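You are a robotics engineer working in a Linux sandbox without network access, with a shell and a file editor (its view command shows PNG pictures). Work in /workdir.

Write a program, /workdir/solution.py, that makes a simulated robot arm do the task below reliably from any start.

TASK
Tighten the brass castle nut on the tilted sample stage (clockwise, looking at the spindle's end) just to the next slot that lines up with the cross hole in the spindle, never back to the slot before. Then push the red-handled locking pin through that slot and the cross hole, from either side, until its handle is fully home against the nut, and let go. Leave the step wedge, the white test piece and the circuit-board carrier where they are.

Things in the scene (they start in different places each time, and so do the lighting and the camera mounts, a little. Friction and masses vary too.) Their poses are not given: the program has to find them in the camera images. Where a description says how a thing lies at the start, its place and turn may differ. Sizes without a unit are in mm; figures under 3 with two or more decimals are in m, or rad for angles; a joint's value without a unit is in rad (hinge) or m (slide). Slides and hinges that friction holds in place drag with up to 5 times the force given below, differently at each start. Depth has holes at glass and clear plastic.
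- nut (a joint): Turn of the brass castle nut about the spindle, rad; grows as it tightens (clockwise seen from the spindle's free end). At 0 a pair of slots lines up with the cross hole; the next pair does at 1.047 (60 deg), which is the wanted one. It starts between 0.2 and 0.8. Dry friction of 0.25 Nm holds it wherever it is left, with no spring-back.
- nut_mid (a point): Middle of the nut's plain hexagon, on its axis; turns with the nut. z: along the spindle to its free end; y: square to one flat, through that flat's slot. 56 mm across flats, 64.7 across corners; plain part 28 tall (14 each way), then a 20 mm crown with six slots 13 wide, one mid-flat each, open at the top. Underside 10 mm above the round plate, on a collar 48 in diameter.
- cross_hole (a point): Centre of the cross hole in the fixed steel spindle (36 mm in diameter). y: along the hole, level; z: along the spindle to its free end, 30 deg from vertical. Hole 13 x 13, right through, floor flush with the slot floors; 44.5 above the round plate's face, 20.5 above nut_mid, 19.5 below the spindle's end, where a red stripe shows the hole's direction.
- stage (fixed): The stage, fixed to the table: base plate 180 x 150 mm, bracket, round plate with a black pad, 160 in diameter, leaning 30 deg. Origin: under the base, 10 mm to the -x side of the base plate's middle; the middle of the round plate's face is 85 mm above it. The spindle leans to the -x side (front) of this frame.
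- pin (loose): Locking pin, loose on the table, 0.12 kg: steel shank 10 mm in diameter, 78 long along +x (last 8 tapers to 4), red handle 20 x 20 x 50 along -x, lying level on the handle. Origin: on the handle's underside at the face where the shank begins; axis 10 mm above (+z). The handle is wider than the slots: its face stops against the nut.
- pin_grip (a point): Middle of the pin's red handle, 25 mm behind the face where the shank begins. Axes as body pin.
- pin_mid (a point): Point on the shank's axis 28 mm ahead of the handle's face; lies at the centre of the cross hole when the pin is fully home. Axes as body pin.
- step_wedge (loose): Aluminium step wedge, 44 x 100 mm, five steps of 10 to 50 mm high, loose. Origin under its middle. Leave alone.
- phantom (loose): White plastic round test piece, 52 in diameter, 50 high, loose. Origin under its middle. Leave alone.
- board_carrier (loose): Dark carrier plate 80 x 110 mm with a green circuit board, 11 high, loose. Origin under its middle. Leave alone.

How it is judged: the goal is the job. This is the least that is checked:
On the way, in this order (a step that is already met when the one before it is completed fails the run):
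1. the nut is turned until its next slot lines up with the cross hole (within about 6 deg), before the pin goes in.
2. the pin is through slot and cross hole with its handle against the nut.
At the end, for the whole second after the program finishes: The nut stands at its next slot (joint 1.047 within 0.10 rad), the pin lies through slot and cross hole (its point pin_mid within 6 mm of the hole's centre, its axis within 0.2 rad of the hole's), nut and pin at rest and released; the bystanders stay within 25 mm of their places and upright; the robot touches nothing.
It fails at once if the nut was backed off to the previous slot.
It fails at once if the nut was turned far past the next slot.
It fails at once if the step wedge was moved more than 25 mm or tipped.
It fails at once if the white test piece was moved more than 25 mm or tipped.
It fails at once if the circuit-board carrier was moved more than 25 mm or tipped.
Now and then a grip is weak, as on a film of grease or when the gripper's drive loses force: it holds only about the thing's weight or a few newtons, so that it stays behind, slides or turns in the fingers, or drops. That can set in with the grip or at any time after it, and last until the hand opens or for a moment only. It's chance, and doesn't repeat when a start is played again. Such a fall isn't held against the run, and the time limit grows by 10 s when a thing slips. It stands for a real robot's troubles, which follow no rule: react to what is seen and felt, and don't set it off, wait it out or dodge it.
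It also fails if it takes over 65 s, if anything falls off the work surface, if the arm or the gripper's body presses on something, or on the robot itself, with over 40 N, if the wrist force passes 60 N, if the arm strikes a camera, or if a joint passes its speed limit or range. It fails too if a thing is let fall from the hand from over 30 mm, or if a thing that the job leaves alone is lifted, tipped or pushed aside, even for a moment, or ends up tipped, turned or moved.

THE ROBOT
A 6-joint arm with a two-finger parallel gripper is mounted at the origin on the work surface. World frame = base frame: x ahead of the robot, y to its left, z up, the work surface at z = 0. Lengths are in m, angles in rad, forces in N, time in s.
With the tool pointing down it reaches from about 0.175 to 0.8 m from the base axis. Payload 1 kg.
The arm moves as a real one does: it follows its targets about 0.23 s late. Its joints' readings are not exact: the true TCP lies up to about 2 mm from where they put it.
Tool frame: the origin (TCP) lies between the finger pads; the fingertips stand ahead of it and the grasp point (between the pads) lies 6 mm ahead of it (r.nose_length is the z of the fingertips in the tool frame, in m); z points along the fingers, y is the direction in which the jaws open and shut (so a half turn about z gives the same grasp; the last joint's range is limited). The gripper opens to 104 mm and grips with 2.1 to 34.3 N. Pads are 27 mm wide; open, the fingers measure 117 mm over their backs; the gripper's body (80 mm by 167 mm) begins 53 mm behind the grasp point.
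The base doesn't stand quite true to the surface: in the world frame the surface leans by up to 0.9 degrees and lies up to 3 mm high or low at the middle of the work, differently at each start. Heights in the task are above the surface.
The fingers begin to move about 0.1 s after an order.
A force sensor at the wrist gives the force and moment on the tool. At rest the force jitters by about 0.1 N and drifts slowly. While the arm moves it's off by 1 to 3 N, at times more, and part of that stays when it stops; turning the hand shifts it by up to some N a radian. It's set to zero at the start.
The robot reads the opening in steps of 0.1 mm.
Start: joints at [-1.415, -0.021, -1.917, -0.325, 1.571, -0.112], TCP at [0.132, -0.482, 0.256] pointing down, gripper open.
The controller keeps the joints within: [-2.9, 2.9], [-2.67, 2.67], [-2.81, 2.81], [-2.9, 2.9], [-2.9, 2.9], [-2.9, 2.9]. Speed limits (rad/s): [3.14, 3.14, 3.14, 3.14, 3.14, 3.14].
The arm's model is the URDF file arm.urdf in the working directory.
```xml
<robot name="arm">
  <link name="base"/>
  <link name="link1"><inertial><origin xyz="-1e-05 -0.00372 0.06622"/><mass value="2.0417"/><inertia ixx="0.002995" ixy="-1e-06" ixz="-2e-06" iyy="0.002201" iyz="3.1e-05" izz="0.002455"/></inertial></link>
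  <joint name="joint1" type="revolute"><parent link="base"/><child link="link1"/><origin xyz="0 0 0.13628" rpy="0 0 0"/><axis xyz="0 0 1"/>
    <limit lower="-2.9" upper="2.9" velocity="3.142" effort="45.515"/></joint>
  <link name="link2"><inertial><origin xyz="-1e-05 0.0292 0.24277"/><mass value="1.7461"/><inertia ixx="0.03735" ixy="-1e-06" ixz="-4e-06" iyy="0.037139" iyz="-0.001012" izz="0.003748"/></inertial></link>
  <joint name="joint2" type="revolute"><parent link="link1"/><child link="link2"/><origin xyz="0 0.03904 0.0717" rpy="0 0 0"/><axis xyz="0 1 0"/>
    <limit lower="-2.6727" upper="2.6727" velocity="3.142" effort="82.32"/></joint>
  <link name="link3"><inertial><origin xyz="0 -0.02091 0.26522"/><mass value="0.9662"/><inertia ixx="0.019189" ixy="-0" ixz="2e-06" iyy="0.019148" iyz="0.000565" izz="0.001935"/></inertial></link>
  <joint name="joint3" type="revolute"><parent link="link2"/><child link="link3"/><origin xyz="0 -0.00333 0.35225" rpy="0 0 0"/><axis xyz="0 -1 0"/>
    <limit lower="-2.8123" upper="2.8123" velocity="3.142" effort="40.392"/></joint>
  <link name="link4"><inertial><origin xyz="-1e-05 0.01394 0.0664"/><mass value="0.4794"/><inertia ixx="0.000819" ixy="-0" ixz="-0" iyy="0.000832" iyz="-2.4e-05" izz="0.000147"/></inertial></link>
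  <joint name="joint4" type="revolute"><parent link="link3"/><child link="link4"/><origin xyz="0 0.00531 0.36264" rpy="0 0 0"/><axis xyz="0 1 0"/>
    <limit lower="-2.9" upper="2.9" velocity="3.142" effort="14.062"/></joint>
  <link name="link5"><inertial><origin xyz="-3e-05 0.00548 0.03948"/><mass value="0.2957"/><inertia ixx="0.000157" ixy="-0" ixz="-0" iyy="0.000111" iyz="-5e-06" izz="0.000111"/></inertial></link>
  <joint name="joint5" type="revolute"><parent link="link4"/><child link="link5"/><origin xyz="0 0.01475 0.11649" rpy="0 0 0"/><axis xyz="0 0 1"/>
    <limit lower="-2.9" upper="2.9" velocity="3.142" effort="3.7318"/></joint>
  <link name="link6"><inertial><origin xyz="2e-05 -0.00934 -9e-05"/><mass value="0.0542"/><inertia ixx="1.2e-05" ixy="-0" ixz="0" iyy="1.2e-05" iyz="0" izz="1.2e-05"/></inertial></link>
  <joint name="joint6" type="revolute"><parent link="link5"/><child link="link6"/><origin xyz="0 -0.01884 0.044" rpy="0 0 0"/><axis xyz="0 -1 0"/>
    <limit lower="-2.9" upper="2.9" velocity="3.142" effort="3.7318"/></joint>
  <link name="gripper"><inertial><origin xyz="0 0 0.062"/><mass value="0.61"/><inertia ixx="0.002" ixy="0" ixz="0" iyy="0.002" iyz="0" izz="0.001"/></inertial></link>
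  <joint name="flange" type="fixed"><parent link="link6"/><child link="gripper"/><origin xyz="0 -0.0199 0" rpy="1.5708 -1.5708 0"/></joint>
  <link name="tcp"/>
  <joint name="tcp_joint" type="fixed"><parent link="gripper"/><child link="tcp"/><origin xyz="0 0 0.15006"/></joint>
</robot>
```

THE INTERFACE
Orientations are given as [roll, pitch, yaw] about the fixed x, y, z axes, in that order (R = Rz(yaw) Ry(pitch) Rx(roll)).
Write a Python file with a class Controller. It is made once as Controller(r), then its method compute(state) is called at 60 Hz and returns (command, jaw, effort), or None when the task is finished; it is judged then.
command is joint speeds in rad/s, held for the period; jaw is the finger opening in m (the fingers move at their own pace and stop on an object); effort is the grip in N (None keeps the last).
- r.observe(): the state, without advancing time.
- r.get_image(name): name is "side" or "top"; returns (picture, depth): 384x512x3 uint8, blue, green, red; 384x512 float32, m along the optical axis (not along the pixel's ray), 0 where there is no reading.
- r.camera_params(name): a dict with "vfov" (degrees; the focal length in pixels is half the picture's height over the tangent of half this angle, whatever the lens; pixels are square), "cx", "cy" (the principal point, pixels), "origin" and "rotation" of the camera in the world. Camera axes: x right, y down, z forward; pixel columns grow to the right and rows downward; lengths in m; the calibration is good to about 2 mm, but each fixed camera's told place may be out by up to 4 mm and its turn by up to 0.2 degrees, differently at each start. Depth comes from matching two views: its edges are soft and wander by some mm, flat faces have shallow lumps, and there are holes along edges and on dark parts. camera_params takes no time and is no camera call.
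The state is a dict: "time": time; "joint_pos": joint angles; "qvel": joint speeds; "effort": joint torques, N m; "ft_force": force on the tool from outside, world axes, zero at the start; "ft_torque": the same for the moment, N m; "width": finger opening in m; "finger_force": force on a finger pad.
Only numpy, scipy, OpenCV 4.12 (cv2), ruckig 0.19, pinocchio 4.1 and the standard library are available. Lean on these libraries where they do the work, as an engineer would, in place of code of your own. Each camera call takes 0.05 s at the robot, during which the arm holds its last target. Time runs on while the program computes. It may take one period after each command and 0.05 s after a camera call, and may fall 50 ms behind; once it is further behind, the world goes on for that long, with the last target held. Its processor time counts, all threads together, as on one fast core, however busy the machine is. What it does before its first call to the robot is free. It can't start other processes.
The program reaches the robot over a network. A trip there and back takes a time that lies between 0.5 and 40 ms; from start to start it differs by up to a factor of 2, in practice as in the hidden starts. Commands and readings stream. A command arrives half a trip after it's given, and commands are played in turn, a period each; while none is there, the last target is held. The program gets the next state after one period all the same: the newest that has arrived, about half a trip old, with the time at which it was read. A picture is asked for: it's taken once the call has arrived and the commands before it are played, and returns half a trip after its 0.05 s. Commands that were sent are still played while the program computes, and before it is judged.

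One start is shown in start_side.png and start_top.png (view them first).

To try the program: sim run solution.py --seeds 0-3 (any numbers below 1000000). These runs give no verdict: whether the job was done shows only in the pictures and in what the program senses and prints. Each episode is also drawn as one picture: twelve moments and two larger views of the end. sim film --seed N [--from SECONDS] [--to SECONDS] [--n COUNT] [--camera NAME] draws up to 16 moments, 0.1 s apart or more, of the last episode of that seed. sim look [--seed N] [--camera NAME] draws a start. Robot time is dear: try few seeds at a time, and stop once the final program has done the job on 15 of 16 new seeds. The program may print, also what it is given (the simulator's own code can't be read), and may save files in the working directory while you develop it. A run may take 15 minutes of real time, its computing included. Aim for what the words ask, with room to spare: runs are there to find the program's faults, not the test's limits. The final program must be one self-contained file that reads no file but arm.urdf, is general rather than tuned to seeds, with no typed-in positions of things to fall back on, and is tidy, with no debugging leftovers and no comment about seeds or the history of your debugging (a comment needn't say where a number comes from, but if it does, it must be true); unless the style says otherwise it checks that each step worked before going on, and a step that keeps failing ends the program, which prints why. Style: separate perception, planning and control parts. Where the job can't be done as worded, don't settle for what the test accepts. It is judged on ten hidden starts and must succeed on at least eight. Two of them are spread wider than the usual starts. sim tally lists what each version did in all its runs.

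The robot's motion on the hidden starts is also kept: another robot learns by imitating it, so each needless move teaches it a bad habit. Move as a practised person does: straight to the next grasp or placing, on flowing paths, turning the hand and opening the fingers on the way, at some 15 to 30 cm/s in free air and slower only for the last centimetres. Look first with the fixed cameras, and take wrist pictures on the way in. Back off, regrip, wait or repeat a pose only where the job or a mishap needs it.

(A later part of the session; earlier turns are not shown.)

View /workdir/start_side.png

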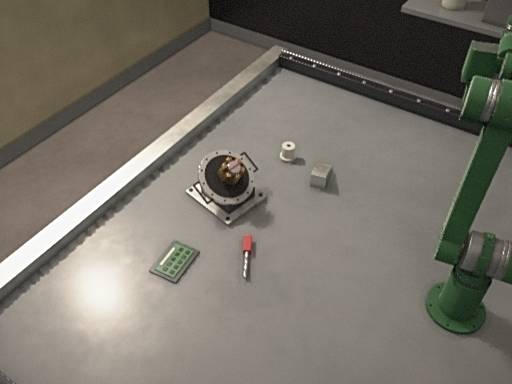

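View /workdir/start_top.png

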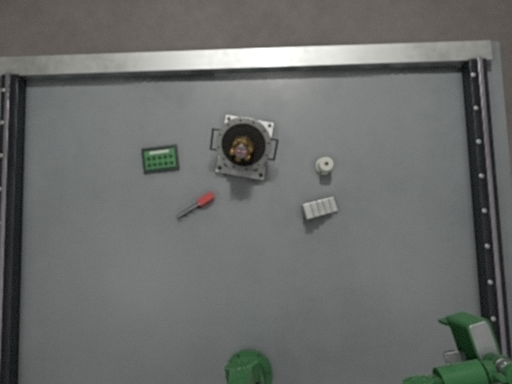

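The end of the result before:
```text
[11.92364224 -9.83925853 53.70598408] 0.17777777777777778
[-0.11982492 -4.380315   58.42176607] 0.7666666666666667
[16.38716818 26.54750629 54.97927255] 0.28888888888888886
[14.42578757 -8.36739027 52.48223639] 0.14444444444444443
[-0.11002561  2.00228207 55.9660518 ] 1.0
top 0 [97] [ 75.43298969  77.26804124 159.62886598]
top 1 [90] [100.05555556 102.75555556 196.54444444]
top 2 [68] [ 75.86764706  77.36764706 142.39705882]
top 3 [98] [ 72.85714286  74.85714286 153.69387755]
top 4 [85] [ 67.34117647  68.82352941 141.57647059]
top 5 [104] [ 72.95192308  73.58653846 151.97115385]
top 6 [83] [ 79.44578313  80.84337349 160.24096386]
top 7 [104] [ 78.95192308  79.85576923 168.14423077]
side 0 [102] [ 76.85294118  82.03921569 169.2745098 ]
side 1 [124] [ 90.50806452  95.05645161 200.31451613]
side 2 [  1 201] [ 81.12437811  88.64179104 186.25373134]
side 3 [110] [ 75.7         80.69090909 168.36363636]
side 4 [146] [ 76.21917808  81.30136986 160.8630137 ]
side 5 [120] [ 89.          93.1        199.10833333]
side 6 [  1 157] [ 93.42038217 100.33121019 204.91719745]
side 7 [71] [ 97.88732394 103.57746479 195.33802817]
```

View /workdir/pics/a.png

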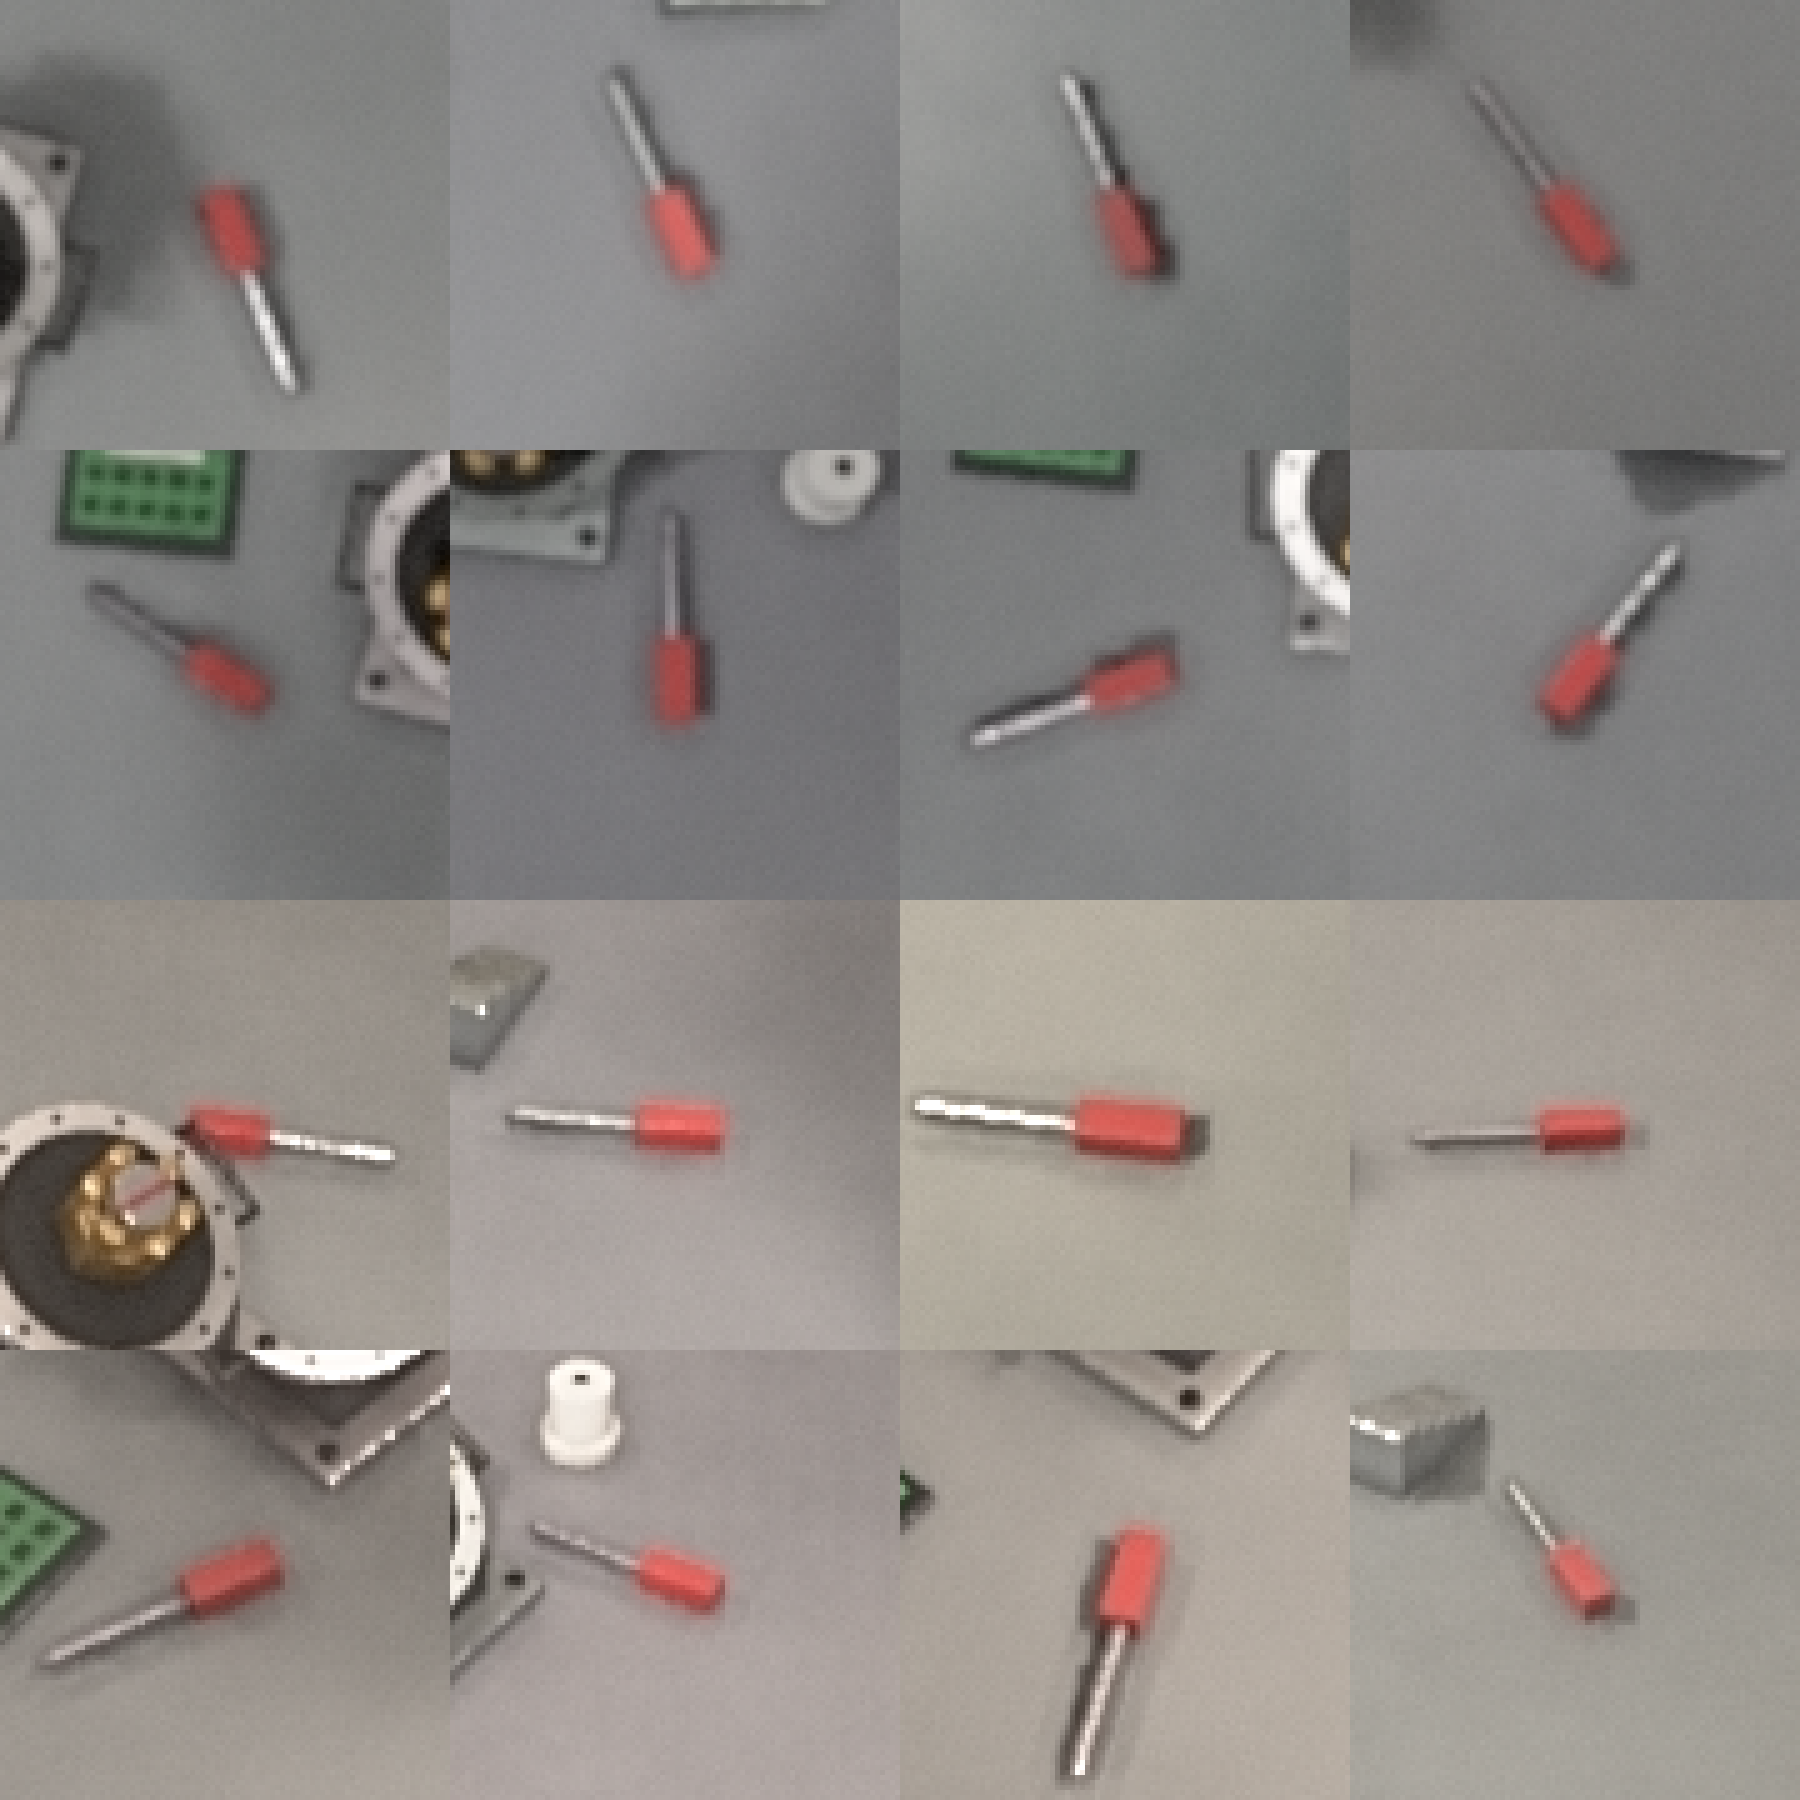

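```bash
cd /workdir; cat > dev/p0_head.py <<'E'
"""Turn a castle nut to its next slot and lock it with the pin.

Perception  finds table, stage, nut and pin in the two fixed cameras.
Planning    chooses grips and lays out flowing paths for the hand.
Control     follows the paths, yields to contact and runs the job step by step.
"""
import itertools
from dataclasses import dataclass

import cv2
import numpy as np
import pinocchio
import ruckig
from scipy.optimize import least_squares
from scipy.spatial.transform import Rotation

cv2.setNumThreads(1)

DT = 1 / 60
EX, EY, EZ = np.eye(3)

# Stage. Heights are along the spindle, from the round plate's face.
LEAN = np.radians(30)
PLATE_HEIGHT = 0.085
PLATE_RADIUS = 0.080
PAD_RADIUS = 0.0625
HOLE_HEIGHT = 0.0445
SPINDLE_HEIGHT = 0.064
SPINDLE_RADIUS = 0.018
RING_SCREWS = np.array([[0.072 * np.cos(a), 0.072 * np.sin(a), 0.0]
                        for a in np.radians(np.arange(15, 360, 30))])
BASE_BOLTS = np.array([[0.010 + x, y, 0.013 - PLATE_HEIGHT]
                       for x in (-0.077, 0.077) for y in (-0.063, 0.063)])

# Nut
SLOT_PITCH = np.pi / 3
NUT_FLATS = 0.056
NUT_TOP = 0.058
TOOTH_CIRCLE = 0.026

# Pin. Its reference point is the middle of the handle.
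HANDLE_WIDTH = 0.020
HANDLE_LENGTH = 0.050
SHANK_LENGTH = 0.078
TIP_AHEAD = HANDLE_LENGTH / 2 + SHANK_LENGTH
HOME_DISTANCE = (HANDLE_LENGTH + NUT_FLATS) / 2


class JobFailed(Exception):
    """A step cannot be done or keeps failing."""


def turn(axis, angle):
    return pinocchio.exp3(axis * float(angle))


def wrap(angle, period=2 * np.pi):
    return (angle + period / 2) % period - period / 2


def unit(vector):
    return vector / np.linalg.norm(vector)


E
cat > dev/p1_perc.py <<'E'
# ------------------------------------------------------------------ perception

class Camera:
    """Pinhole model of a fixed camera; its origin is refined as the job goes on."""

    def __init__(self, params):
        self.focal = 192 / np.tan(np.radians(params["vfov"]) / 2)
        self.centre = np.array([params["cx"], params["cy"]])
        self.origin = np.array(params["origin"], float)
        self.rotation = Rotation.from_euler("xyz", params["rotation"]).as_matrix()

    def project(self, points):
        local = (points - self.origin) @ self.rotation
        return local[..., :2] / local[..., 2:] * self.focal + self.centre

    def rays(self, pixels):
        """World directions through the pixels, scaled to unit depth."""
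        flat = (pixels - self.centre) / self.focal
        return flat @ self.rotation[:, :2].T + self.rotation[:, 2]


class View:
    """One picture with its depth and its colour maps."""

    def __init__(self, camera, picture, depth):
        self.camera, self.depth = camera, depth
        blue, green, red = cv2.split(picture.astype(np.float32))
        self.grey = (blue + green + red) / 3
        self.brass = (red + green) / 2 - blue
        self.red = (red - green - np.maximum(green - blue, 0) * 1.5) / (red + 10)

    def sample(self, image, points):
        """Values of an image at a 2-D array of world points."""
        pixels = self.camera.project(points).astype(np.float32)
        return cv2.remap(image, pixels, None, cv2.INTER_CUBIC, borderMode=cv2.BORDER_REPLICATE)

    def cloud(self, step=1):
        """World points of the depth readings, and their rows and columns."""
        rows, cols = np.nonzero(self.depth[::step, ::step] > 0)
        rows, cols = rows * step, cols * step
        rays = self.camera.rays(np.c_[cols, rows])
        return self.camera.origin + rays * self.depth[rows, cols, None], (rows, cols)


@dataclass
class Stage:
    """Middle of the round plate's face, the table's lean and the stage's turn on it."""
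    centre: np.ndarray
    table: np.ndarray
    yaw: float

    @property
    def base(self):
        return self.table @ turn(EZ, self.yaw)

    @property
    def plate(self):
        """Columns: up the slope, along the cross hole, along the spindle."""
        return self.base @ turn(EY, -LEAN)

    @property
    def up(self):
        return self.table[:, 2]

    def on_spindle(self, height):
        return self.centre + self.plate[:, 2] * height

    def height(self, points):
        """Height above the table."""
        return (points - self.centre) @ self.up + PLATE_HEIGHT


@dataclass
class Pin:
    """Middle of the handle and the direction of the shank."""
    centre: np.ndarray
    axis: np.ndarray


def in_work_area(points):
    return (points[:, 0] > 0.12) & (points[:, 0] < 0.80) & (np.abs(points[:, 1]) < 0.50)


def meet_plane(origin, rays, point, normal):
    return origin + rays * (((point - origin) @ normal) / (rays @ normal))[..., None]


def find_table(views):
    """The table's lean as a rotation, from planes fitted to each camera's depth."""
    slopes = []
    for view in views:
        points, _ = view.cloud(step=3)
        points = points[in_work_area(points) & (np.abs(points[:, 2]) < 0.03)]
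        terms = np.c_[points[:, :2], np.ones(len(points))]
        near = np.ones(len(points), bool)
        for band in (0.012, 0.008, 0.008, 0.008):
            plane = np.linalg.lstsq(terms[near], points[near, 2], rcond=None)[0]
            near = np.abs(terms @ plane - points[:, 2]) < band
        slopes.append(plane[:2])
    along_x, along_y = np.mean(slopes, axis=0)
    return pinocchio.exp3(np.array([along_y, -along_x, 0.0]))


def rough_stage(top, table):
    """The stage to within a centimetre: brass high above the table, on a sloping plate."""
    points, pixels = top.cloud()
    raised = (points[:, 0] > 0.2) & (np.abs(points[:, 1]) < 0.5) & (points[:, 2] < 0.18)
    brass = (raised & (points[:, 2] > 0.10) & (top.brass[pixels] > 0.3 * top.grey[pixels])
             & (top.red[pixels] > -0.3))
    if brass.sum() < 30:
        raise JobFailed("the nut is not to be seen")
    nut = np.median(points[brass], axis=0)
    spread = np.linalg.norm(points[:, :2] - nut[:2], axis=1)
    face = points[(spread > 0.04) & (spread < 0.075) & (points[:, 2] > 0.035)]

    def off_plane(x):
        return (face - nut) @ Stage(nut, table, x[0]).plate[:, 2] + x[1]

    facing = np.arctan2(nut[1], nut[0])
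    yaw, lift = least_squares(off_plane, [facing, 0.045], loss="cauchy", f_scale=0.004,
                              x_scale=[1, 0.05]).x
    stage = Stage(nut, table, yaw)
    stage.centre = stage.on_spindle(-lift)
    return stage


def behind_nut(camera, stage, points):
    """Which points of the plate the nut hides from the camera."""
    ends = camera.project(np.array([stage.on_spindle(h) for h in np.linspace(0.01, NUT_TOP, 6)]))
    gaps = np.linalg.norm(camera.project(points)[:, None] - ends, axis=2).min(axis=1)
    return gaps < 0.036 * camera.focal / np.linalg.norm(stage.centre - camera.origin)


def pad_edge_rays(view, stage, band):
    """Rays to the edge of the black pad, sought within a band round its expected place."""
    angles = np.linspace(0, 2 * np.pi, 72, endpoint=False)
    spokes = np.c_[np.cos(angles), np.sin(angles)] @ stage.plate[:, :2].T
    spokes = spokes[~behind_nut(view.camera, stage, stage.centre + spokes * PAD_RADIUS)]
    radii = PAD_RADIUS + np.arange(-band, band, 0.0004)
    points = stage.centre + spokes[:, None] * radii[:, None]
    grey = cv2.GaussianBlur(view.sample(view.grey, points), (9, 1), 2.0)
    rise = np.gradient(grey, axis=1) - 0.1 * np.maximum(view.sample(view.brass, points) - 20, 0)
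    return points[np.arange(len(points)), rise.argmax(axis=1)] - view.camera.origin


def screw_heads(stage):
    return stage.centre + np.vstack([RING_SCREWS @ stage.plate.T, BASE_BOLTS @ stage.base.T])


def screws_in_sight(camera, stage):
    heads = screw_heads(stage)
    through = meet_plane(camera.origin, heads - camera.origin, stage.centre, stage.plate[:, 2])
    clear = np.linalg.norm(through - stage.centre, axis=1) > PLATE_RADIUS + 0.008
    clear[:len(RING_SCREWS)] = True
    return clear & ~behind_nut(camera, stage, heads)


def dark_spots(view):
    """Strength of small dark dots, such as screw heads; edges and lines score nothing."""
    level = cv2.GaussianBlur(np.log(view.grey + 10), (0, 0), 0.9)
    xx, yy, xy = (cv2.Sobel(level, -1, *order) for order in ((2, 0), (0, 2), (1, 1)))
    return np.maximum((xx + yy) / 2 - np.hypot((xx - yy) / 2, xy), 0)


def screw_rays(view, spots, stage):
    """Indices of the screw heads found near their expected places, and rays to them."""
    chosen = np.flatnonzero(screws_in_sight(view.camera, stage))
    window = np.array(list(itertools.product(np.linspace(-2, 2, 17), repeat=2)))
    pixels = view.camera.project(screw_heads(stage)[chosen])[:, None] + window
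    strength = cv2.remap(spots, pixels.astype(np.float32), None, cv2.INTER_CUBIC)
    peak = strength.max(axis=1, keepdims=True)
    weight = np.maximum(strength - peak / 2, 0) + 1e-9
    middles = (pixels * weight[..., None]).sum(axis=1) / weight.sum(axis=1, keepdims=True)
    found = peak[:, 0] > 0.03
    return chosen[found], view.camera.rays(middles[found])


def adjust_stage(views, stage, edges, screws, told):
    """Fit the stage and the cameras' origins to the rays, within the known tolerances."""
    def residuals(x):
        trial = Stage(x[:3], stage.table, x[3])
        normal, heads = trial.plate[:, 2], screw_heads(trial)
        table_middle = np.array([0.5, 0.0, 0.0])
        parts = [[trial.height(table_middle) / 0.002]]
        for origin, given, edge, (index, rays) in zip(x[4:].reshape(-1, 3), told, edges, screws):
            rim = meet_plane(origin, edge, trial.centre, normal) - trial.centre
            misses = np.cross(heads[index] - origin, rays) / np.linalg.norm(rays, axis=1)[:, None]
            errors = np.r_[(np.linalg.norm(rim, axis=1) - PAD_RADIUS) / 0.001, misses.ravel() / 0.0005]
            parts += [errors / (1 + errors ** 2 / 4) ** 0.3, (origin - given) / 0.003]
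        return np.concatenate(parts)

    start = np.r_[stage.centre, stage.yaw, np.ravel([view.camera.origin for view in views])]
    fit = least_squares(residuals, start, method="lm", xtol=1e-5, ftol=1e-4).x
    for view, origin in zip(views, fit[4:].reshape(-1, 3)):
        view.camera.origin = origin
    return Stage(fit[:3], stage.table, fit[3])


def find_stage(views):
    """The stage's pose from its pad and screws. Also brings both cameras to agree on it."""
    stage = rough_stage(views[0], find_table(views))
    told = [view.camera.origin for view in views]
    spots = [dark_spots(view) for view in views]

    def screw_score(yaw):
        heads = screw_heads(Stage(stage.centre, stage.table, yaw))
        return sum(np.sqrt(np.maximum(view.sample(image, heads[None, seen]), 0)).sum()
                   for view, image, seen in zip(views, spots, in_sight))

    screws = [(np.zeros(0, int), np.zeros((0, 3)))] * len(views)
    for band in (0.018, 0.010):
        edges = [pad_edge_rays(view, stage, band) for view in views]
        stage = adjust_stage(views, stage, edges, screws, told)
    in_sight = [screws_in_sight(view.camera, stage) for view in views]
    stage.yaw = max(stage.yaw + np.radians(np.arange(-12, 12.1, 0.75)), key=screw_score)
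    for band in (0.005, 0.004):
        edges = [pad_edge_rays(view, stage, band) for view in views]
        screws = [screw_rays(view, image, stage) for view, image in zip(views, spots)]
        stage = adjust_stage(views, stage, edges, screws, told)
    if sum(len(index) for index, _ in screws) < 8:
        raise JobFailed("too few of the stage's screws are to be seen")
    return stage


def nut_phasor(view, stage):
    """Sixth harmonic of the brass round the tops of the teeth; its phase is the nut's turn."""
    angles = np.linspace(0, 2 * np.pi, 120, endpoint=False)
    spokes = np.c_[np.cos(angles), np.sin(angles)] @ stage.plate[:, :2].T
    points = stage.on_spindle(NUT_TOP) + spokes * (TOOTH_CIRCLE + np.array([-2e-3, 0, 2e-3]))[:, None, None]
    ring = np.sqrt(np.maximum(view.sample(view.brass, points).mean(axis=0), 1))
    return np.mean(ring * np.exp(-6j * angles)) / ring.mean()


def find_nut_angle(views, stage):
    """The nut's clockwise turn past the last slot that lined up, from 0 to one pitch."""
    return np.angle(sum(nut_phasor(view, stage) for view in views)) / 6 % SLOT_PITCH


E
cat > dev/t1.py <<'E'
import pickle,time,sys,glob
exec(open('dev/p0_head.py').read()+open('dev/p1_perc.py').read())
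np.set_printoptions(precision=2,suppress=True,linewidth=200)
acc={}
for s in range(8):
    D=pickle.load(open(f'dev/s{s}.pkl','rb'))
    for k in (0,2):
        t=time.process_time()
        V=[View(Camera(D[n+'_p']),*D[n][k]) for n in('top','side')]
        r=rough_stage(V[0],find_table(V));t1=time.process_time()
        st=find_stage(V);t2=time.process_time()
        ph=np.array([nut_phasor(v,st) for v in V])
        print(s,(r.centre-st.centre)*1e3,round(np.degrees(r.yaw),1),st.centre*1e3,round(np.degrees(st.yaw),2),[(v.camera.origin-D[n+'_p']['origin'])*1e3 for v,n in zip(V,('top','side'))],np.degrees(np.angle(ph))/6%60,abs(ph),round(t2-t1,2))
        for c,v in enumerate(V):
            idx,rays=screw_rays(v,dark_spots(v),st);H=screw_heads(st)
            for i,ra in zip(idx,rays):
                F=st.plate if i<12 else st.base
                acc.setdefault((c,i),[]).append((meet_plane(v.camera.origin,ra,H[i],F[:,2])-H[i])@F[:,:2]*1e3)
            e=meet_plane(v.camera.origin,pad_edge_rays(v,st,.004),st.centre,st.plate[:,2])-st.centre
            acc.setdefault((c,99),[]).append(np.percentile(np.linalg.norm(e,axis=1)*1e3,[20,50,80]))
for k in sorted(acc):print(k,len(acc[k]),np.median(acc[k],0),np.std(acc[k],0))
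E
OMP_NUM_THREADS=1 python3 dev/t1.py
```

```text
0 [ 15.38 -13.68  10.19] -15.4 [533.91 -31.48  85.68] -16.83 [array([-4.26,  1.59, -0.02]), array([ 4.26, -1.56, -2.33])] [15.39 15.26] [0.05 0.04] 0.06
0 [ 14.41 -11.47  10.48] -13.4 [533.93 -31.53  85.54] -16.81 [array([-4.22,  1.52,  0.29]), array([ 4.22, -1.5 , -2.35])] [15.34 15.35] [0.05 0.04] 0.07
1 [16.19  0.37 -3.62] 17.5 [573.98  55.42  85.74] 15.3 [array([-1.79, -0.03,  2.19]), array([ 1.74,  0.04, -5.94])] [27.11 29.64] [0.05 0.04] 0.06
1 [16.65  2.57 -2.37] 15.7 [574.09  55.46  85.54] 15.29 [array([-1.88, -0.08,  2.79]), array([ 1.84,  0.08, -6.05])] [27.2  29.48] [0.06 0.04] 0.06
2 [ 12.38 -10.82   1.97] -10.6 [462.86 -93.56  87.06] -14.01 [array([ 0.35,  3.85, -7.22]), array([-0.31, -3.77, -0.2 ])] [29.78 28.29] [0.04 0.04] 0.05
2 [ 12.5  -11.25   2.55] -12.9 [463.18 -93.84  86.3 ] -14.06 [array([ 0.26,  3.72, -5.35]), array([-0.22, -3.65, -0.53])] [29.4  28.32] [0.04 0.04] 0.06
3 [15.04 -5.13  4.13] 2.0 [584.67 -82.51  89.23] 2.6 [array([-1.89,  3.99, -3.28]), array([ 2.  , -3.99, -3.44])] [45.15 43.46] [0.04 0.04] 0.06
3 [14.91 -3.89  4.15] 1.6 [584.66 -82.54  89.29] 2.59 [array([-1.8 ,  3.87, -3.33]), array([ 1.91, -3.87, -3.27])] [45.15 43.5 ] [0.04 0.04] 0.06
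4 [  8.85 -11.02  15.01] -14.3 [607.18  35.72  81.68] -14.44 [array([0.64, 0.66, 5.82]), array([-0.58, -0.66, -1.02])] [34.64 34.24] [0.06 0.07] 0.06
4 [  8.78 -13.25  15.27] -15.2 [607.02  35.85  81.85] -14.39 [array([0.6 , 0.78, 5.69]), array([-0.56, -0.77, -1.19])] [34.57 34.23] [0.06 0.07] 0.06
5 [12.5  -8.75  0.26] -8.3 [639.89 -79.32  84.38] -7.57 [array([ 0.29,  1.3 , -0.08]), array([-0.29, -1.29, -1.02])] [21.16 20.3 ] [0.05 0.03] 0.05
5 [13.15 -2.5  -0.38] -9.3 [640.01 -79.51  84.31] -7.52 [array([ 0.48,  1.09, -0.08]), array([-0.48, -1.08, -0.65])] [21.15 20.41] [0.05 0.03] 0.06
6 [11.97 -6.83  8.84] -2.4 [553.45  73.58  84.43] -4.46 [array([-0.1 ,  1.66,  7.92]), array([ 0.11, -1.66, -7.5 ])] [14.29 16.29] [0.07 0.04] 0.05
6 [12.94 -8.24  9.15] -1.3 [553.43  73.58  84.45] -4.45 [array([-0.07,  1.61,  7.75]), array([ 0.07, -1.61, -7.42])] [14.29 16.36] [0.07 0.04] 0.05
7 [ 11.48 -14.35   0.87] -6.6 [609.75 110.68  89.52] -9.3 [array([ 0.06,  3.54, -0.48]), array([-0.01, -3.48, -4.48])] [17.13 17.81] [0.04 0.05] 0.06
7 [ 10.92 -15.61  -0.01] -8.7 [609.64 110.59  89.7 ] -9.26 [array([ 0.12,  3.68, -1.17]), array([-0.07, -3.61, -4.36])] [17.16 17.66] [0.04 0.05] 0.06
(0, np.int64(0)) 10 [-0.12  0.4 ] [0.45 0.4 ]
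(0, np.int64(1)) 16 [0.34 0.04] [0.49 0.73]
(0, np.int64(2)) 11 [-0.74  0.52] [0.58 0.36]
(0, np.int64(3)) 10 [0.66 0.08] [0.35 0.57]
(0, np.int64(4)) 12 [-0.65  0.52] [0.41 0.45]
(0, np.int64(5)) 12 [-2.04 -0.17] [0.48 0.3 ]
(0, np.int64(6)) 12 [-1.51 -0.2 ] [0.54 0.39]
(0, np.int64(7)) 11 [-0.69 -0.55] [0.55 0.55]
(0, np.int64(8)) 9 [-0.39 -0.56] [2.56 2.4 ]
(0, np.int64(9)) 12 [-0.49 -0.28] [0.45 0.51]
(0, np.int64(10)) 8 [ 0.07 -0.5 ] [0.88 0.25]
(0, np.int64(11)) 12 [0.58 0.11] [0.42 0.73]
(0, np.int64(12)) 16 [1.66 0.22] [0.64 0.39]
(0, np.int64(13)) 16 [ 1.57 -0.24] [0.41 0.35]
(0, np.int64(14)) 13 [1.36 0.16] [0.63 0.41]
(0, np.int64(15)) 12 [0.93 0.01] [0.64 0.33]
(0, 99) 16 [62.1  62.1  62.86] [0.19 0.24 0.33]
(1, np.int64(0)) 16 [-0.12 -0.1 ] [0.37 0.47]
(1, np.int64(1)) 16 [-0.54 -0.16] [0.38 0.29]
(1, np.int64(2)) 16 [-0.16 -0.45] [0.48 0.34]
(1, np.int64(3)) 16 [-0.02 -0.36] [0.47 0.5 ]
(1, np.int64(4)) 16 [-0.37 -0.03] [0.49 0.39]
(1, np.int64(5)) 16 [-0.05 -0.64] [0.44 0.49]
(1, np.int64(6)) 16 [0.43 0.36] [0.36 0.97]
(1, np.int64(7)) 16 [ 0.16 -0.21] [0.4  0.39]
(1, np.int64(8)) 6 [ 0.5  -0.22] [0.2  0.09]
(1, np.int64(9)) 2 [-0.33  0.23] [0.03 0.04]
(1, np.int64(10)) 15 [-0.33 -0.01] [0.72 0.59]
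(1, np.int64(11)) 16 [ 0.15 -0.35] [0.24 0.53]
(1, np.int64(12)) 16 [ 2.98 -0.8 ] [0.8  0.49]
(1, np.int64(13)) 16 [ 2.05 -1.48] [0.62 0.85]
(1, np.int64(15)) 16 [ 1.2  -0.72] [0.73 0.8 ]
(1, 99) 16 [62.58 62.9  63.3 ] [0.19 0.28 0.3 ]
```

```bash
cd /workdir; cat > dev/t2.py <<'E'
import pickle,time,sys,glob
exec(open('dev/p0_head.py').read()+open('dev/p1_perc.py').read())
np.set_printoptions(precision=2,suppress=True,linewidth=200)
O=[]
for s in range(8):
    D=pickle.load(open(f'dev/s{s}.pkl','rb'))
    V=[View(Camera(D[n+'_p']),np.mean([f[0] for f in D[n]],0),D[n][0][1]) for n in('top','side')]
    st=find_stage(V)
    O.append((V,st,[pad_edge_rays(v,st,.004) for v in V],[screw_rays(v,dark_spots(v),st) for v in V],[D[n+'_p']['origin'] for n in('top','side')]))
def res(x):
    bx,hx,hy,bz,sr,sz,pz,pr0,pr1=x[:9];out=[]
    for (V,st,E,S,told),y in zip(O,x[9:].reshape(-1,10)):
        t=Stage(y[:3],st.table,y[3]);n=t.plate[:,2]
        B=np.array([[bx+a*hx,b*hy,bz-.085] for a in(-1,1) for b in(-1,1)])
        H=t.centre+np.vstack([(RING_SCREWS/.072*sr+[0,0,sz])@t.plate.T,B@t.base.T])
        out.append([t.height(np.array([.5,0,0]))/.002])
        for o,g,e,(i,r),pr in zip(y[4:].reshape(2,3),told,E,S,(pr0,pr1)):
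            c=t.centre+n*pz
            out+=[(np.linalg.norm(meet_plane(o,e,c,n)-c,axis=1)-pr)/.001,np.cross(H[i]-o,r).ravel()/.0005,(o-g)/.003]
    out.append([(bx-.01)/.0001])
    return np.concatenate(out)
x0=np.r_[.01,.077,.063,.015,.072,0,0,.0625,.0625,np.ravel([np.r_[st.centre,st.yaw,V[0].camera.origin,V[1].camera.origin] for V,st,*_ in O])]
r=least_squares(res,x0,loss='soft_l1',x_scale=.001);print(r.x[:9]*1e3,r.cost,len(r.fun))
for y,o in zip(r.x[9:].reshape(-1,10),O):print((y[:3]-o[1].centre)*1e3,np.degrees(y[3]-o[1].yaw),(y[4:]-np.ravel(o[4]))*1e3)
E
OMP_NUM_THREADS=1 python3 dev/t2.py
```

```text
[10.   76.59 62.67 16.55 72.17  3.39  2.68 62.15 63.17] 316.23887154999886 1678
[ 1.81 -1.73 -0.9 ] 0.09349385511988494 [-2.99  0.05 -3.01  2.99 -0.05  2.69]
[ 2.15 -1.48 -1.26] 0.039728495676190786 [-0.26 -1.6  -0.07  0.26  1.6  -0.52]
[ 2.   -1.89 -2.78] 0.1362260603466216 [ 1.21  2.02 -9.86 -1.21 -2.01  3.15]
[ 1.99 -1.29 -1.8 ] 0.17206184602448396 [-0.69  2.46 -6.42  0.73 -2.45  0.28]
[ 1.56 -1.57 -1.15] 0.0011606088066157057 [ 2.08 -0.35  1.82 -2.01  0.35  3.43]
[ 1.94 -1.37 -0.98] 0.0810400596010482 [ 1.57 -0.13 -1.46 -1.57  0.12  3.51]
[ 1.69 -1.14 -0.19] 0.1160766887176635 [ 0.98  0.79  6.26 -0.97 -0.79 -2.35]
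[ 1.72 -1.3  -1.1 ] 0.037540557381362215 [ 1.32  2.97 -2.89 -1.3  -2.89 -0.29]
```

```bash
cd /workdir; python3 - <<'E'
h=open('dev/p0_head.py').read()
h=h.replace("PAD_RADIUS = 0.0625\n","PAD_RADIUS = 0.0626\nPAD_HEIGHT = 0.0025\n").replace("0.072 * np.sin(a), 0.0]","0.072 * np.sin(a), 0.003]").replace("0.013 - PLATE","0.0165 - PLATE").replace("(-0.077, 0.077) for y in (-0.063, 0.063)","(-0.0766, 0.0766) for y in (-0.0627, 0.0627)")
open('dev/p0_head.py','w').write(h)
p=open('dev/p1_perc.py').read()
p=p.replace("""    stage.centre = stage.on_spindle(-lift)
""","""    # From above, more brass shows on the nut's uphill side.
    stage.centre = stage.on_spindle(-lift) - stage.plate[:, 0] * 0.012
""").replace("points = stage.centre + spokes[:, None] * radii","points = stage.on_spindle(PAD_HEIGHT) + spokes[:, None] * radii")
p=p.replace("normal, heads = trial.plate[:, 2], screw_heads(trial)","normal, pad, heads = trial.plate[:, 2], trial.on_spindle(PAD_HEIGHT), screw_heads(trial)").replace("meet_plane(origin, edge, trial.centre, normal) - trial.centre","meet_plane(origin, edge, pad, normal) - pad")
open('dev/p1_perc.py','w').write(p)
E
cat > dev/p2_pin.py <<'E'
def handle_corners(pin, across):
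    """Corners of the handle, with two of its sides square to the given direction."""
    side = unit(across - pin.axis * (across @ pin.axis))
    half = np.array([pin.axis * HANDLE_LENGTH, side * HANDLE_WIDTH,
                     np.cross(pin.axis, side) * HANDLE_WIDTH]) / 2
    return pin.centre + np.array(list(itertools.product((-1, 1), repeat=3))) @ half


def outline(camera, corners, pixels):
    """How far each pixel lies inside the outline of a convex body, in pixels."""
    flat = camera.project(corners)
    hull = flat[cv2.convexHull(flat.astype(np.float32), returnPoints=False).ravel()]
    edges = np.roll(hull, -1, axis=0) - hull
    inward = edges[:, ::-1] * [-1, 1] / np.linalg.norm(edges, axis=1)[:, None]
    return (pixels @ inward.T - (hull * inward).sum(axis=1)).min(axis=1)


def red_blob(view):
    """World point of the largest red patch over the work area, or None."""
    count, labels, stats, middles = cv2.connectedComponentsWithStats((view.red > 0.3).astype(np.uint8))
    for label in 1 + np.argsort(-stats[1:count, cv2.CC_STAT_AREA]):
        depths = view.depth[(labels == label) & (view.depth > 0)]
        if stats[label, cv2.CC_STAT_AREA] < 25:
            break
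        if len(depths):
            point = view.camera.origin + view.camera.rays(middles[label]) * np.median(depths)
            if in_work_area(point[None])[0] and -0.03 < point[2] < 0.2:
                return point
    return None


def shank_score(view, centres, axes):
    """How much each of the given pin poses has a thin rod where its shank would be."""
    across = np.cross(axes, centres - view.camera.origin)
    across /= np.linalg.norm(across, axis=1, keepdims=True)
    along = np.linspace(HANDLE_LENGTH / 2 + 0.010, TIP_AHEAD - 0.006, 16)
    offsets = np.linspace(-0.009, 0.009, 9)
    points = (centres[:, None, None] + axes[:, None, None] * along[:, None, None]
              + across[:, None, None] * offsets[:, None])
    level = view.sample(view.grey, points.reshape(len(axes), -1, 3)).reshape(points.shape[:3])
    level = np.log(np.maximum(level, 0) + 10)
    profile = np.median(level, axis=1)
    ramp = np.linspace(profile[:, 0], profile[:, -1], len(offsets), axis=1)
    return np.sqrt(np.abs(profile - ramp)[:, 2:-2].mean(axis=1))


def heading(yaw, pitch=0.0):
    return np.stack(np.broadcast_arrays(np.cos(yaw) * np.cos(pitch), np.sin(yaw) * np.cos(pitch),
                                        np.sin(pitch)), axis=-1)


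def find_pin(views, stage):
    """The pose of the loose pin, or None if no camera sees it."""
    rough = next((point for point in map(red_blob, views) if point is not None), None)
    if rough is None:
        return None
    rough = rough - stage.up * HANDLE_WIDTH / 2
    patches = []
    window = np.array(list(itertools.product(range(-18, 19), repeat=2)))
    for view in views:
        pixels = np.clip(view.camera.project(rough).round().astype(int) + window, 0, [511, 383])
        red, depth = (image[pixels[:, 1], pixels[:, 0]] for image in (view.red, view.depth))
        expected = (rough - view.camera.origin) @ view.camera.rotation[:, 2]
        open_sight = (red > 0.3) | (depth > expected - 0.045)
        if (red > 0.3).sum() >= 15:
            share = np.clip(red / np.percentile(red[red > 0.3], 60), 0, 1)
            patches.append((view.camera, pixels[open_sight], share[open_sight]))

    def pose(x):
        return Pin(x[:3], stage.table @ heading(x[3]))

    def residuals(x):
        pin = pose(x)
        corners = handle_corners(pin, np.cross(stage.up, pin.axis))
        parts = [0.5 + 0.5 * np.tanh(0.8 * outline(camera, corners, pixels)) - share
                 for camera, pixels, share in patches]
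        return np.concatenate(parts + [[(stage.height(pin.centre) - HANDLE_WIDTH / 2) / 0.001]])

    start = min((np.r_[rough, yaw] for yaw in np.arange(0, np.pi, 0.3)),
                key=lambda x: np.sum(residuals(x) ** 2))
    fit = least_squares(residuals, start, method="lm", xtol=1e-4, ftol=1e-4).x
    yaws = (fit[3] + np.array([0, np.pi])[:, None] + np.radians(np.arange(-6, 6.1, 1))).ravel()
    axes = heading(yaws) @ stage.table.T
    score = sum(shank_score(view, np.tile(fit[:3], (len(axes), 1)), axes) for view in views)
    print(np.degrees(wrap(yaws[score.argmax()]-fit[3],np.pi)).round(1), score.reshape(2,-1).max(1), stage.height(fit[:3]))
    return Pin(fit[:3], axes[score.argmax()])


E
cat > dev/t3.py <<'E'
import pickle,time,sys,glob
exec(open('dev/p0_head.py').read()+open('dev/p1_perc.py').read()+open('dev/p2_pin.py').read())
np.set_printoptions(precision=2,suppress=True,linewidth=200)
for s in range(8):
    D=pickle.load(open(f'dev/s{s}.pkl','rb'))
    V=[View(Camera(D[n+'_p']),*D[n][0]) for n in('top','side')]
    st=find_stage(V);t=time.process_time();p=find_pin(V,st)
    ph=np.array([nut_phasor(v,st) for v in V])
    print(s,p.centre*1e3,p.axis,time.process_time()-t,np.degrees(np.angle(ph))/6%60,abs(ph),[(v.camera.origin-D[n+'_p']['origin'])*1e3 for v,n in zip(V,('top','side'))])
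E
OMP_NUM_THREADS=1 python3 dev/t3.py
```

```text
-3.0 [0.81 1.39] 0.010050631458666803
0 [ 560.16 -218.32    7.86] [-0.95 -0.33 -0.  ] 0.017063227000000014 [15.48 15.29] [0.05 0.05] [array([-4.08,  1.54,  0.53]), array([ 4.08, -1.54, -0.83])]
-5.0 [1.12 0.16] 0.010133259727253124
1 [ 426.45 -184.76   11.37] [ 0.96  0.29 -0.01] 0.023348418999999954 [27.13 29.73] [0.05 0.05] [array([-1.58, -0.22,  3.26]), array([ 1.57,  0.22, -4.23])]
2.0 [1.22 0.16] 0.01031517359816396
2 [401.72 307.74  15.25] [0.9  0.44 0.01] 0.01510349600000005 [29.96 28.49] [0.04 0.04] [array([ 0.32,  3.94, -5.59]), array([-0.29, -3.88,  0.79])]
6.0 [0.84 0.14] 0.010566273822361194
3 [ 371.15 -298.06   10.06] [0.75 0.67 0.01] 0.01789248600000004 [45.23 43.81] [0.04 0.04] [array([-1.95,  4.08, -2.34]), array([ 2.03, -4.07, -2.2 ])]
-5.0 [0.86 0.2 ] 0.01057547261166282
4 [558.23 202.88   7.11] [ 0.59  0.81 -0.01] 0.015376665999999983 [34.72 34.44] [0.05 0.06] [array([0.56, 1.17, 5.96]), array([-0.5 , -1.16, -0.28])]
-6.0 [0.95 0.15] 0.010113531988090368
5 [ 483.08 -183.44    7.16] [ 1.   -0.09 -0.  ] 0.015263566000000006 [21.24 19.52] [0.05 0.02] [array([0.02, 1.68, 1.16]), array([-0.01, -1.7 , -0.43])]
-5.0 [1.37 0.2 ] 0.010813286712506018
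6 [457.65 244.68  10.48] [-0.26  0.97  0.  ] 0.015580166000000006 [14.54 16.5 ] [0.06 0.05] [array([0.01, 1.93, 8.46]), array([ 0.01, -1.93, -6.35])]
0.0 [0.14 1.05] 0.01020552425114668
7 [ 499.24 -232.75    8.92] [ 0.82 -0.57  0.  ] 0.021424018999999905 [17.24 18.05] [0.04 0.05] [array([-0.12,  3.93,  0.25]), array([ 0.15, -3.88, -3.63])]
```

```bash
cd /workdir; python3 - <<'E'
p=open('dev/p2_pin.py').read()
p=p.replace("TIP_AHEAD - 0.006, 16)","TIP_AHEAD - 0.008, 15)").replace("HANDLE_LENGTH / 2 + 0.010","HANDLE_LENGTH / 2 + 0.008")
p=p.replace("""    profile = np.median(level, axis=1)
    ramp = np.linspace(profile[:, 0], profile[:, -1], len(offsets), axis=1)
    return np.sqrt(np.abs(profile - ramp)[:, 2:-2].mean(axis=1))
""","""    thirds = level.reshape(len(axes), 3, -1, len(offsets)).mean(axis=2)
    ridge = thirds - np.linspace(thirds[..., 0], thirds[..., -1], len(offsets), axis=-1)
    agreement = (ridge * np.roll(ridge, 1, axis=1)).mean(axis=2).min(axis=1)
    return np.maximum(agreement, 0) ** 0.25
""")
p=p.replace("np.arange(-6, 6.1, 1)","np.arange(-3, 3.1, 1)")
p=p.replace("    return Pin(fit[:3], axes[score.argmax()])","    fit[3] += np.pi * (score.argmax() >= len(yaws) / 2)\n    return pose(fit)")
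open('dev/p2_pin.py','w').write(p)
E
OMP_NUM_THREADS=1 python3 dev/t3.py | grep -v array
cat > dev/p3_plan.py <<'E'
# -------------------------------------------------------------------- planning
# A hand pose is [x, y, z, tilt x, tilt y, yaw]: the grasp point, the rotation vector that
# tilts the hand away from pointing down, and its turn about itself, which does not wrap.

GRASP_AHEAD = 0.006
FINGERS_DOWN = np.diag([1.0, -1.0, -1.0])
CRUISE = 0.28


def hand_rotation(pose):
    return pinocchio.exp3(np.r_[pose[3:5], 0.0]) @ turn(EZ, pose[5]) @ FINGERS_DOWN


def hand_pose(point, back, forward, near_yaw=0.0):
    """Pose with the wrist towards `back` and the hand's x axis towards `forward`."""
    swing = np.cross(EZ, back)
    tilt = swing * np.arctan2(np.linalg.norm(swing), back[2]) / max(np.linalg.norm(swing), 1e-9)
    level = pinocchio.exp3(tilt).T @ forward
    return np.r_[point, tilt[:2], near_yaw + wrap(np.arctan2(level[1], level[0]) - near_yaw)]


def moved(pose, shift=(0, 0, 0), yaw=0.0):
    return pose + np.r_[shift, 0, 0, yaw]


class Kinematics:
    def __init__(self):
        self.model = pinocchio.buildModelFromUrdf("arm.urdf")
        self.data = self.model.createData()
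        self.frame = self.model.getFrameId("tcp")

    def pose(self, joints, near_yaw=0.0):
        pinocchio.framesForwardKinematics(self.model, self.data, joints)
        tcp = self.data.oMf[self.frame]
        forward, _, ahead = tcp.rotation.T
        return hand_pose(tcp.translation + ahead * GRASP_AHEAD, -ahead, forward, near_yaw)

    def joints(self, pose, seed, steps=3):
        """Joint angles for a pose near the one that the seed gives."""
        rotation = hand_rotation(pose)
        point = pose[:3] - rotation[:, 2] * GRASP_AHEAD
        joints = seed
        for _ in range(steps):
            jacobian = pinocchio.computeFrameJacobian(self.model, self.data, joints, self.frame,
                                                      pinocchio.LOCAL_WORLD_ALIGNED)
            tcp = pinocchio.updateFramePlacement(self.model, self.data, self.frame)
            error = np.r_[point - tcp.translation, pinocchio.log3(rotation @ tcp.rotation.T)]
            joints = joints + np.linalg.solve(jacobian.T @ jacobian + 1e-5 * np.eye(6), jacobian.T @ error)
        return joints


@dataclass
class Leg:
    """A straight move. It starts while the leg before still has up to `cut_before` to go,
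    and gets no further than `cut_after` until that one has ended."""
    goal: np.ndarray
    speed: float = CRUISE
    cut_before: float = 0.0
    cut_after: float = 0.0
    turn_speed: float = 1.7


def progress(length, angle, leg):
    """Jerk-limited share of a leg done at each period."""
    limits = np.minimum(np.array([leg.speed, 1.0, 8.0]) / max(length, 1e-6),
                        np.array([leg.turn_speed, 6.0, 40.0]) / max(angle, 1e-4))
    request, trajectory = ruckig.InputParameter(1), ruckig.Trajectory(1)
    request.current_position, request.target_position = [0.0], [1.0]
    request.max_velocity, request.max_acceleration, request.max_jerk = ([limit] for limit in limits)
    ruckig.Ruckig(1).calculate(request, trajectory)
    times = np.arange(DT, trajectory.duration + DT, DT).clip(max=trajectory.duration)
    return np.array([trajectory.at_time(time)[0][0] for time in times])


def lay_path(start, legs):
    """Poses for each period. The legs overlap in time, which rounds the corners."""
    path, to_go = np.array([start]), np.zeros(0)
    for leg in legs:
        change = leg.goal - path[-1]
        length = np.linalg.norm(change[:3])
        share = progress(length, np.linalg.norm(change[3:]), leg)
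        overlap = min(np.sum(to_go < leg.cut_before), np.sum(share * length < leg.cut_after))
        path = np.vstack([path, np.tile(path[-1], (len(share) - overlap, 1))])
        path[-len(share):] += share[:, None] * change
        to_go = (1 - share) * length
    return path[1:]


E
cat > dev/exp1.py <<'E'
import pickle
exec(''.join(open('/workdir/dev/'+f).read() for f in('p0_head.py','p1_perc.py','p2_pin.py','p3_plan.py')))
np.set_printoptions(precision=3,suppress=True,linewidth=200)
class Controller:
    def __init__(s,r):
        s.k=Kinematics();s.r=r;s.log=[];s.im=[];s.state=r.observe();s.q=s.state['joint_pos'].copy();s.pose=s.k.pose(s.q);s.jaw=.104;s.eff=34;s.g=s.run();s.tag=''
        s.cams=[Camera(r.camera_params(n)) for n in('top','side')]
    def look(s):
        fr=[s.r.get_image(n) for n in('top','side')];s.im.append((s.tag,s.pose,fr));return [View(c,*f) for c,f in zip(s.cams,fr)]
    def go(s,tag,legs,wait=30):
        s.tag=tag
        for p in lay_path(s.pose,legs): s.pose=p;yield
        for i in range(wait):yield
    def run(s):
        V=s.look();st=find_stage(V);pin=find_pin(V,st);a=find_nut_angle(V,st);s.st=st
        print(s.pose,s.q,np.degrees(a),st,pin)
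        F=st.plate;n=F[:,2]
        fw=turn(n,-a+np.pi/3*-1)@F[:,0]
        g=hand_pose(st.on_spindle(.027),n,fw,s.pose[5]);print(g)
        s.jaw=.085
        yield from s.go('app',[Leg(moved(g,n*.09)),Leg(g,.15,.06,.03)],50)
        s.jaw=.04
        yield from s.go('close',[],70)
        y=hand_rotation(g)[:,1]
        for d in(1,-1,0):
            yield from s.go('probe',[Leg(moved(g,y*d*.0015),.02)],45)
        g=moved(g,yaw=-(np.pi/3-a))
        yield from s.go('turn',[Leg(g,turn_speed=.6)],50)
        s.jaw=.08
        yield from s.go('open',[],30)
        p=hand_pose(pin.centre+st.up*.006,st.up,pin.axis,s.pose[5])
        if abs(p[5]-s.pose[5])>np.pi/2:p=hand_pose(pin.centre+st.up*.006,st.up,-pin.axis,s.pose[5])
        up=moved(g,n*.1);over=p.copy();over[2]=up[2]
        yield from s.go('topin',[Leg(up,.2),Leg(over,CRUISE,.03,.03),Leg(moved(p,EZ*.06),CRUISE,.03,.03)],0)
        s.jaw=.05
        yield from s.go('down',[Leg(p,.1)],30)
        V=s.look();print('nut',[np.degrees(np.angle(nut_phasor(v,st)))/6 for v in V])
        s.jaw=0
        yield from s.go('close',[],50)
        sg=np.sign(hand_rotation(p)[:,0]@pin.axis)
        side=np.sign((pin.centre-st.centre)@F[:,1]);d=-side*F[:,1]
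        home=hand_pose(st.on_spindle(HOLE_HEIGHT)-d*HOME_DISTANCE+st.up*.006,st.up,d*sg,p[5])
        pre=moved(home,-d*.09);a1=p.copy();a1[2]=.2;a2=pre.copy();a2[2]=.2
        yield from s.go('carry',[Leg(a1),Leg(a2,CRUISE,.03,.03),Leg(pre,CRUISE,.03,.03)],30)
        s.look()
        s.tag='ins'
        f0=s.state['ft_force']
        for p in lay_path(s.pose,[Leg(home,.025)]):
            s.pose=p;yield
            if np.linalg.norm(s.state['ft_force']-f0)>15:break
        yield from s.go('hold',[],30)
        s.look()
        s.jaw=.05
        yield from s.go('open',[],30)
        yield from s.go('up',[Leg(moved(s.pose,EZ*.1))],20)
        s.look()
    def compute(s,state):
        s.state=state
        try:next(s.g)
        except StopIteration:
            pickle.dump(dict(log=s.log,im=s.im,cams=[c.__dict__ for c in s.cams],st=s.st.__dict__),open('/workdir/dev/exp.pkl','wb'));return None
        v=np.clip((s.k.joints(s.pose,s.q)-s.q)/DT,-2.6,2.6);s.q=s.q+v*DT
        s.log.append((s.tag,s.pose,s.q,state,s.jaw))
        return v,s.jaw,s.eff
E
sim run dev/exp1.py --seeds 1-1; ls pics
```

```text
-3.0 [0.11 1.17] 0.010050631458666803
0.0 [0.91 0.04] 0.010133259727253124
-3.0 [1.04 0.06] 0.01031517359816396
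1.0 [0.7  0.05] 0.010566273822361194
-3.0 [0.75 0.09] 0.01057547261166282
2.0 [0.71 0.09] 0.010113531988090368
3.0 [1.09 0.09] 0.010813286712506018
-1.0 [0.12 0.91] 0.01020552425114668
seed 1: ran (25.93 s, 0.07 s of it while the program computed)
  peaks (forces smoothed over 0.04 s; joint_speed as a share of its limit): {'wrist_N': 24.82, 'joint_speed': 0.44}
  printed:
    1.0 [0.918 0.107] 0.010130050620223971
    [ 0.131 -0.48   0.246  0.01   0.003 -1.305] [-1.417 -0.019 -1.92  -0.32   1.569 -0.112] 28.363581024346967 Stage(centre=array([0.575, 0.056, 0.084]), table=array([[ 1.   ,  0.   ,  0.014],
           [ 0.   ,  1.   , -0.001],
           [-0.014,  0.001,  1.   ]]), yaw=np.float64(0.2670837128634126)) Pin(centre=array([ 0.426, -0.185,  0.011]), axis=array([ 0.931,  0.366, -0.013]))
    [ 0.563  0.052  0.108  0.139 -0.491 -1.276]
    nut [np.float64(-1.5452655036477685), np.float64(-2.97317367176028)]
seed 1 drawn, picture: /workdir/pics/film_10_1.png
1 run
a.png
b.png
c.png
film_10_1.png
look_1.png
```

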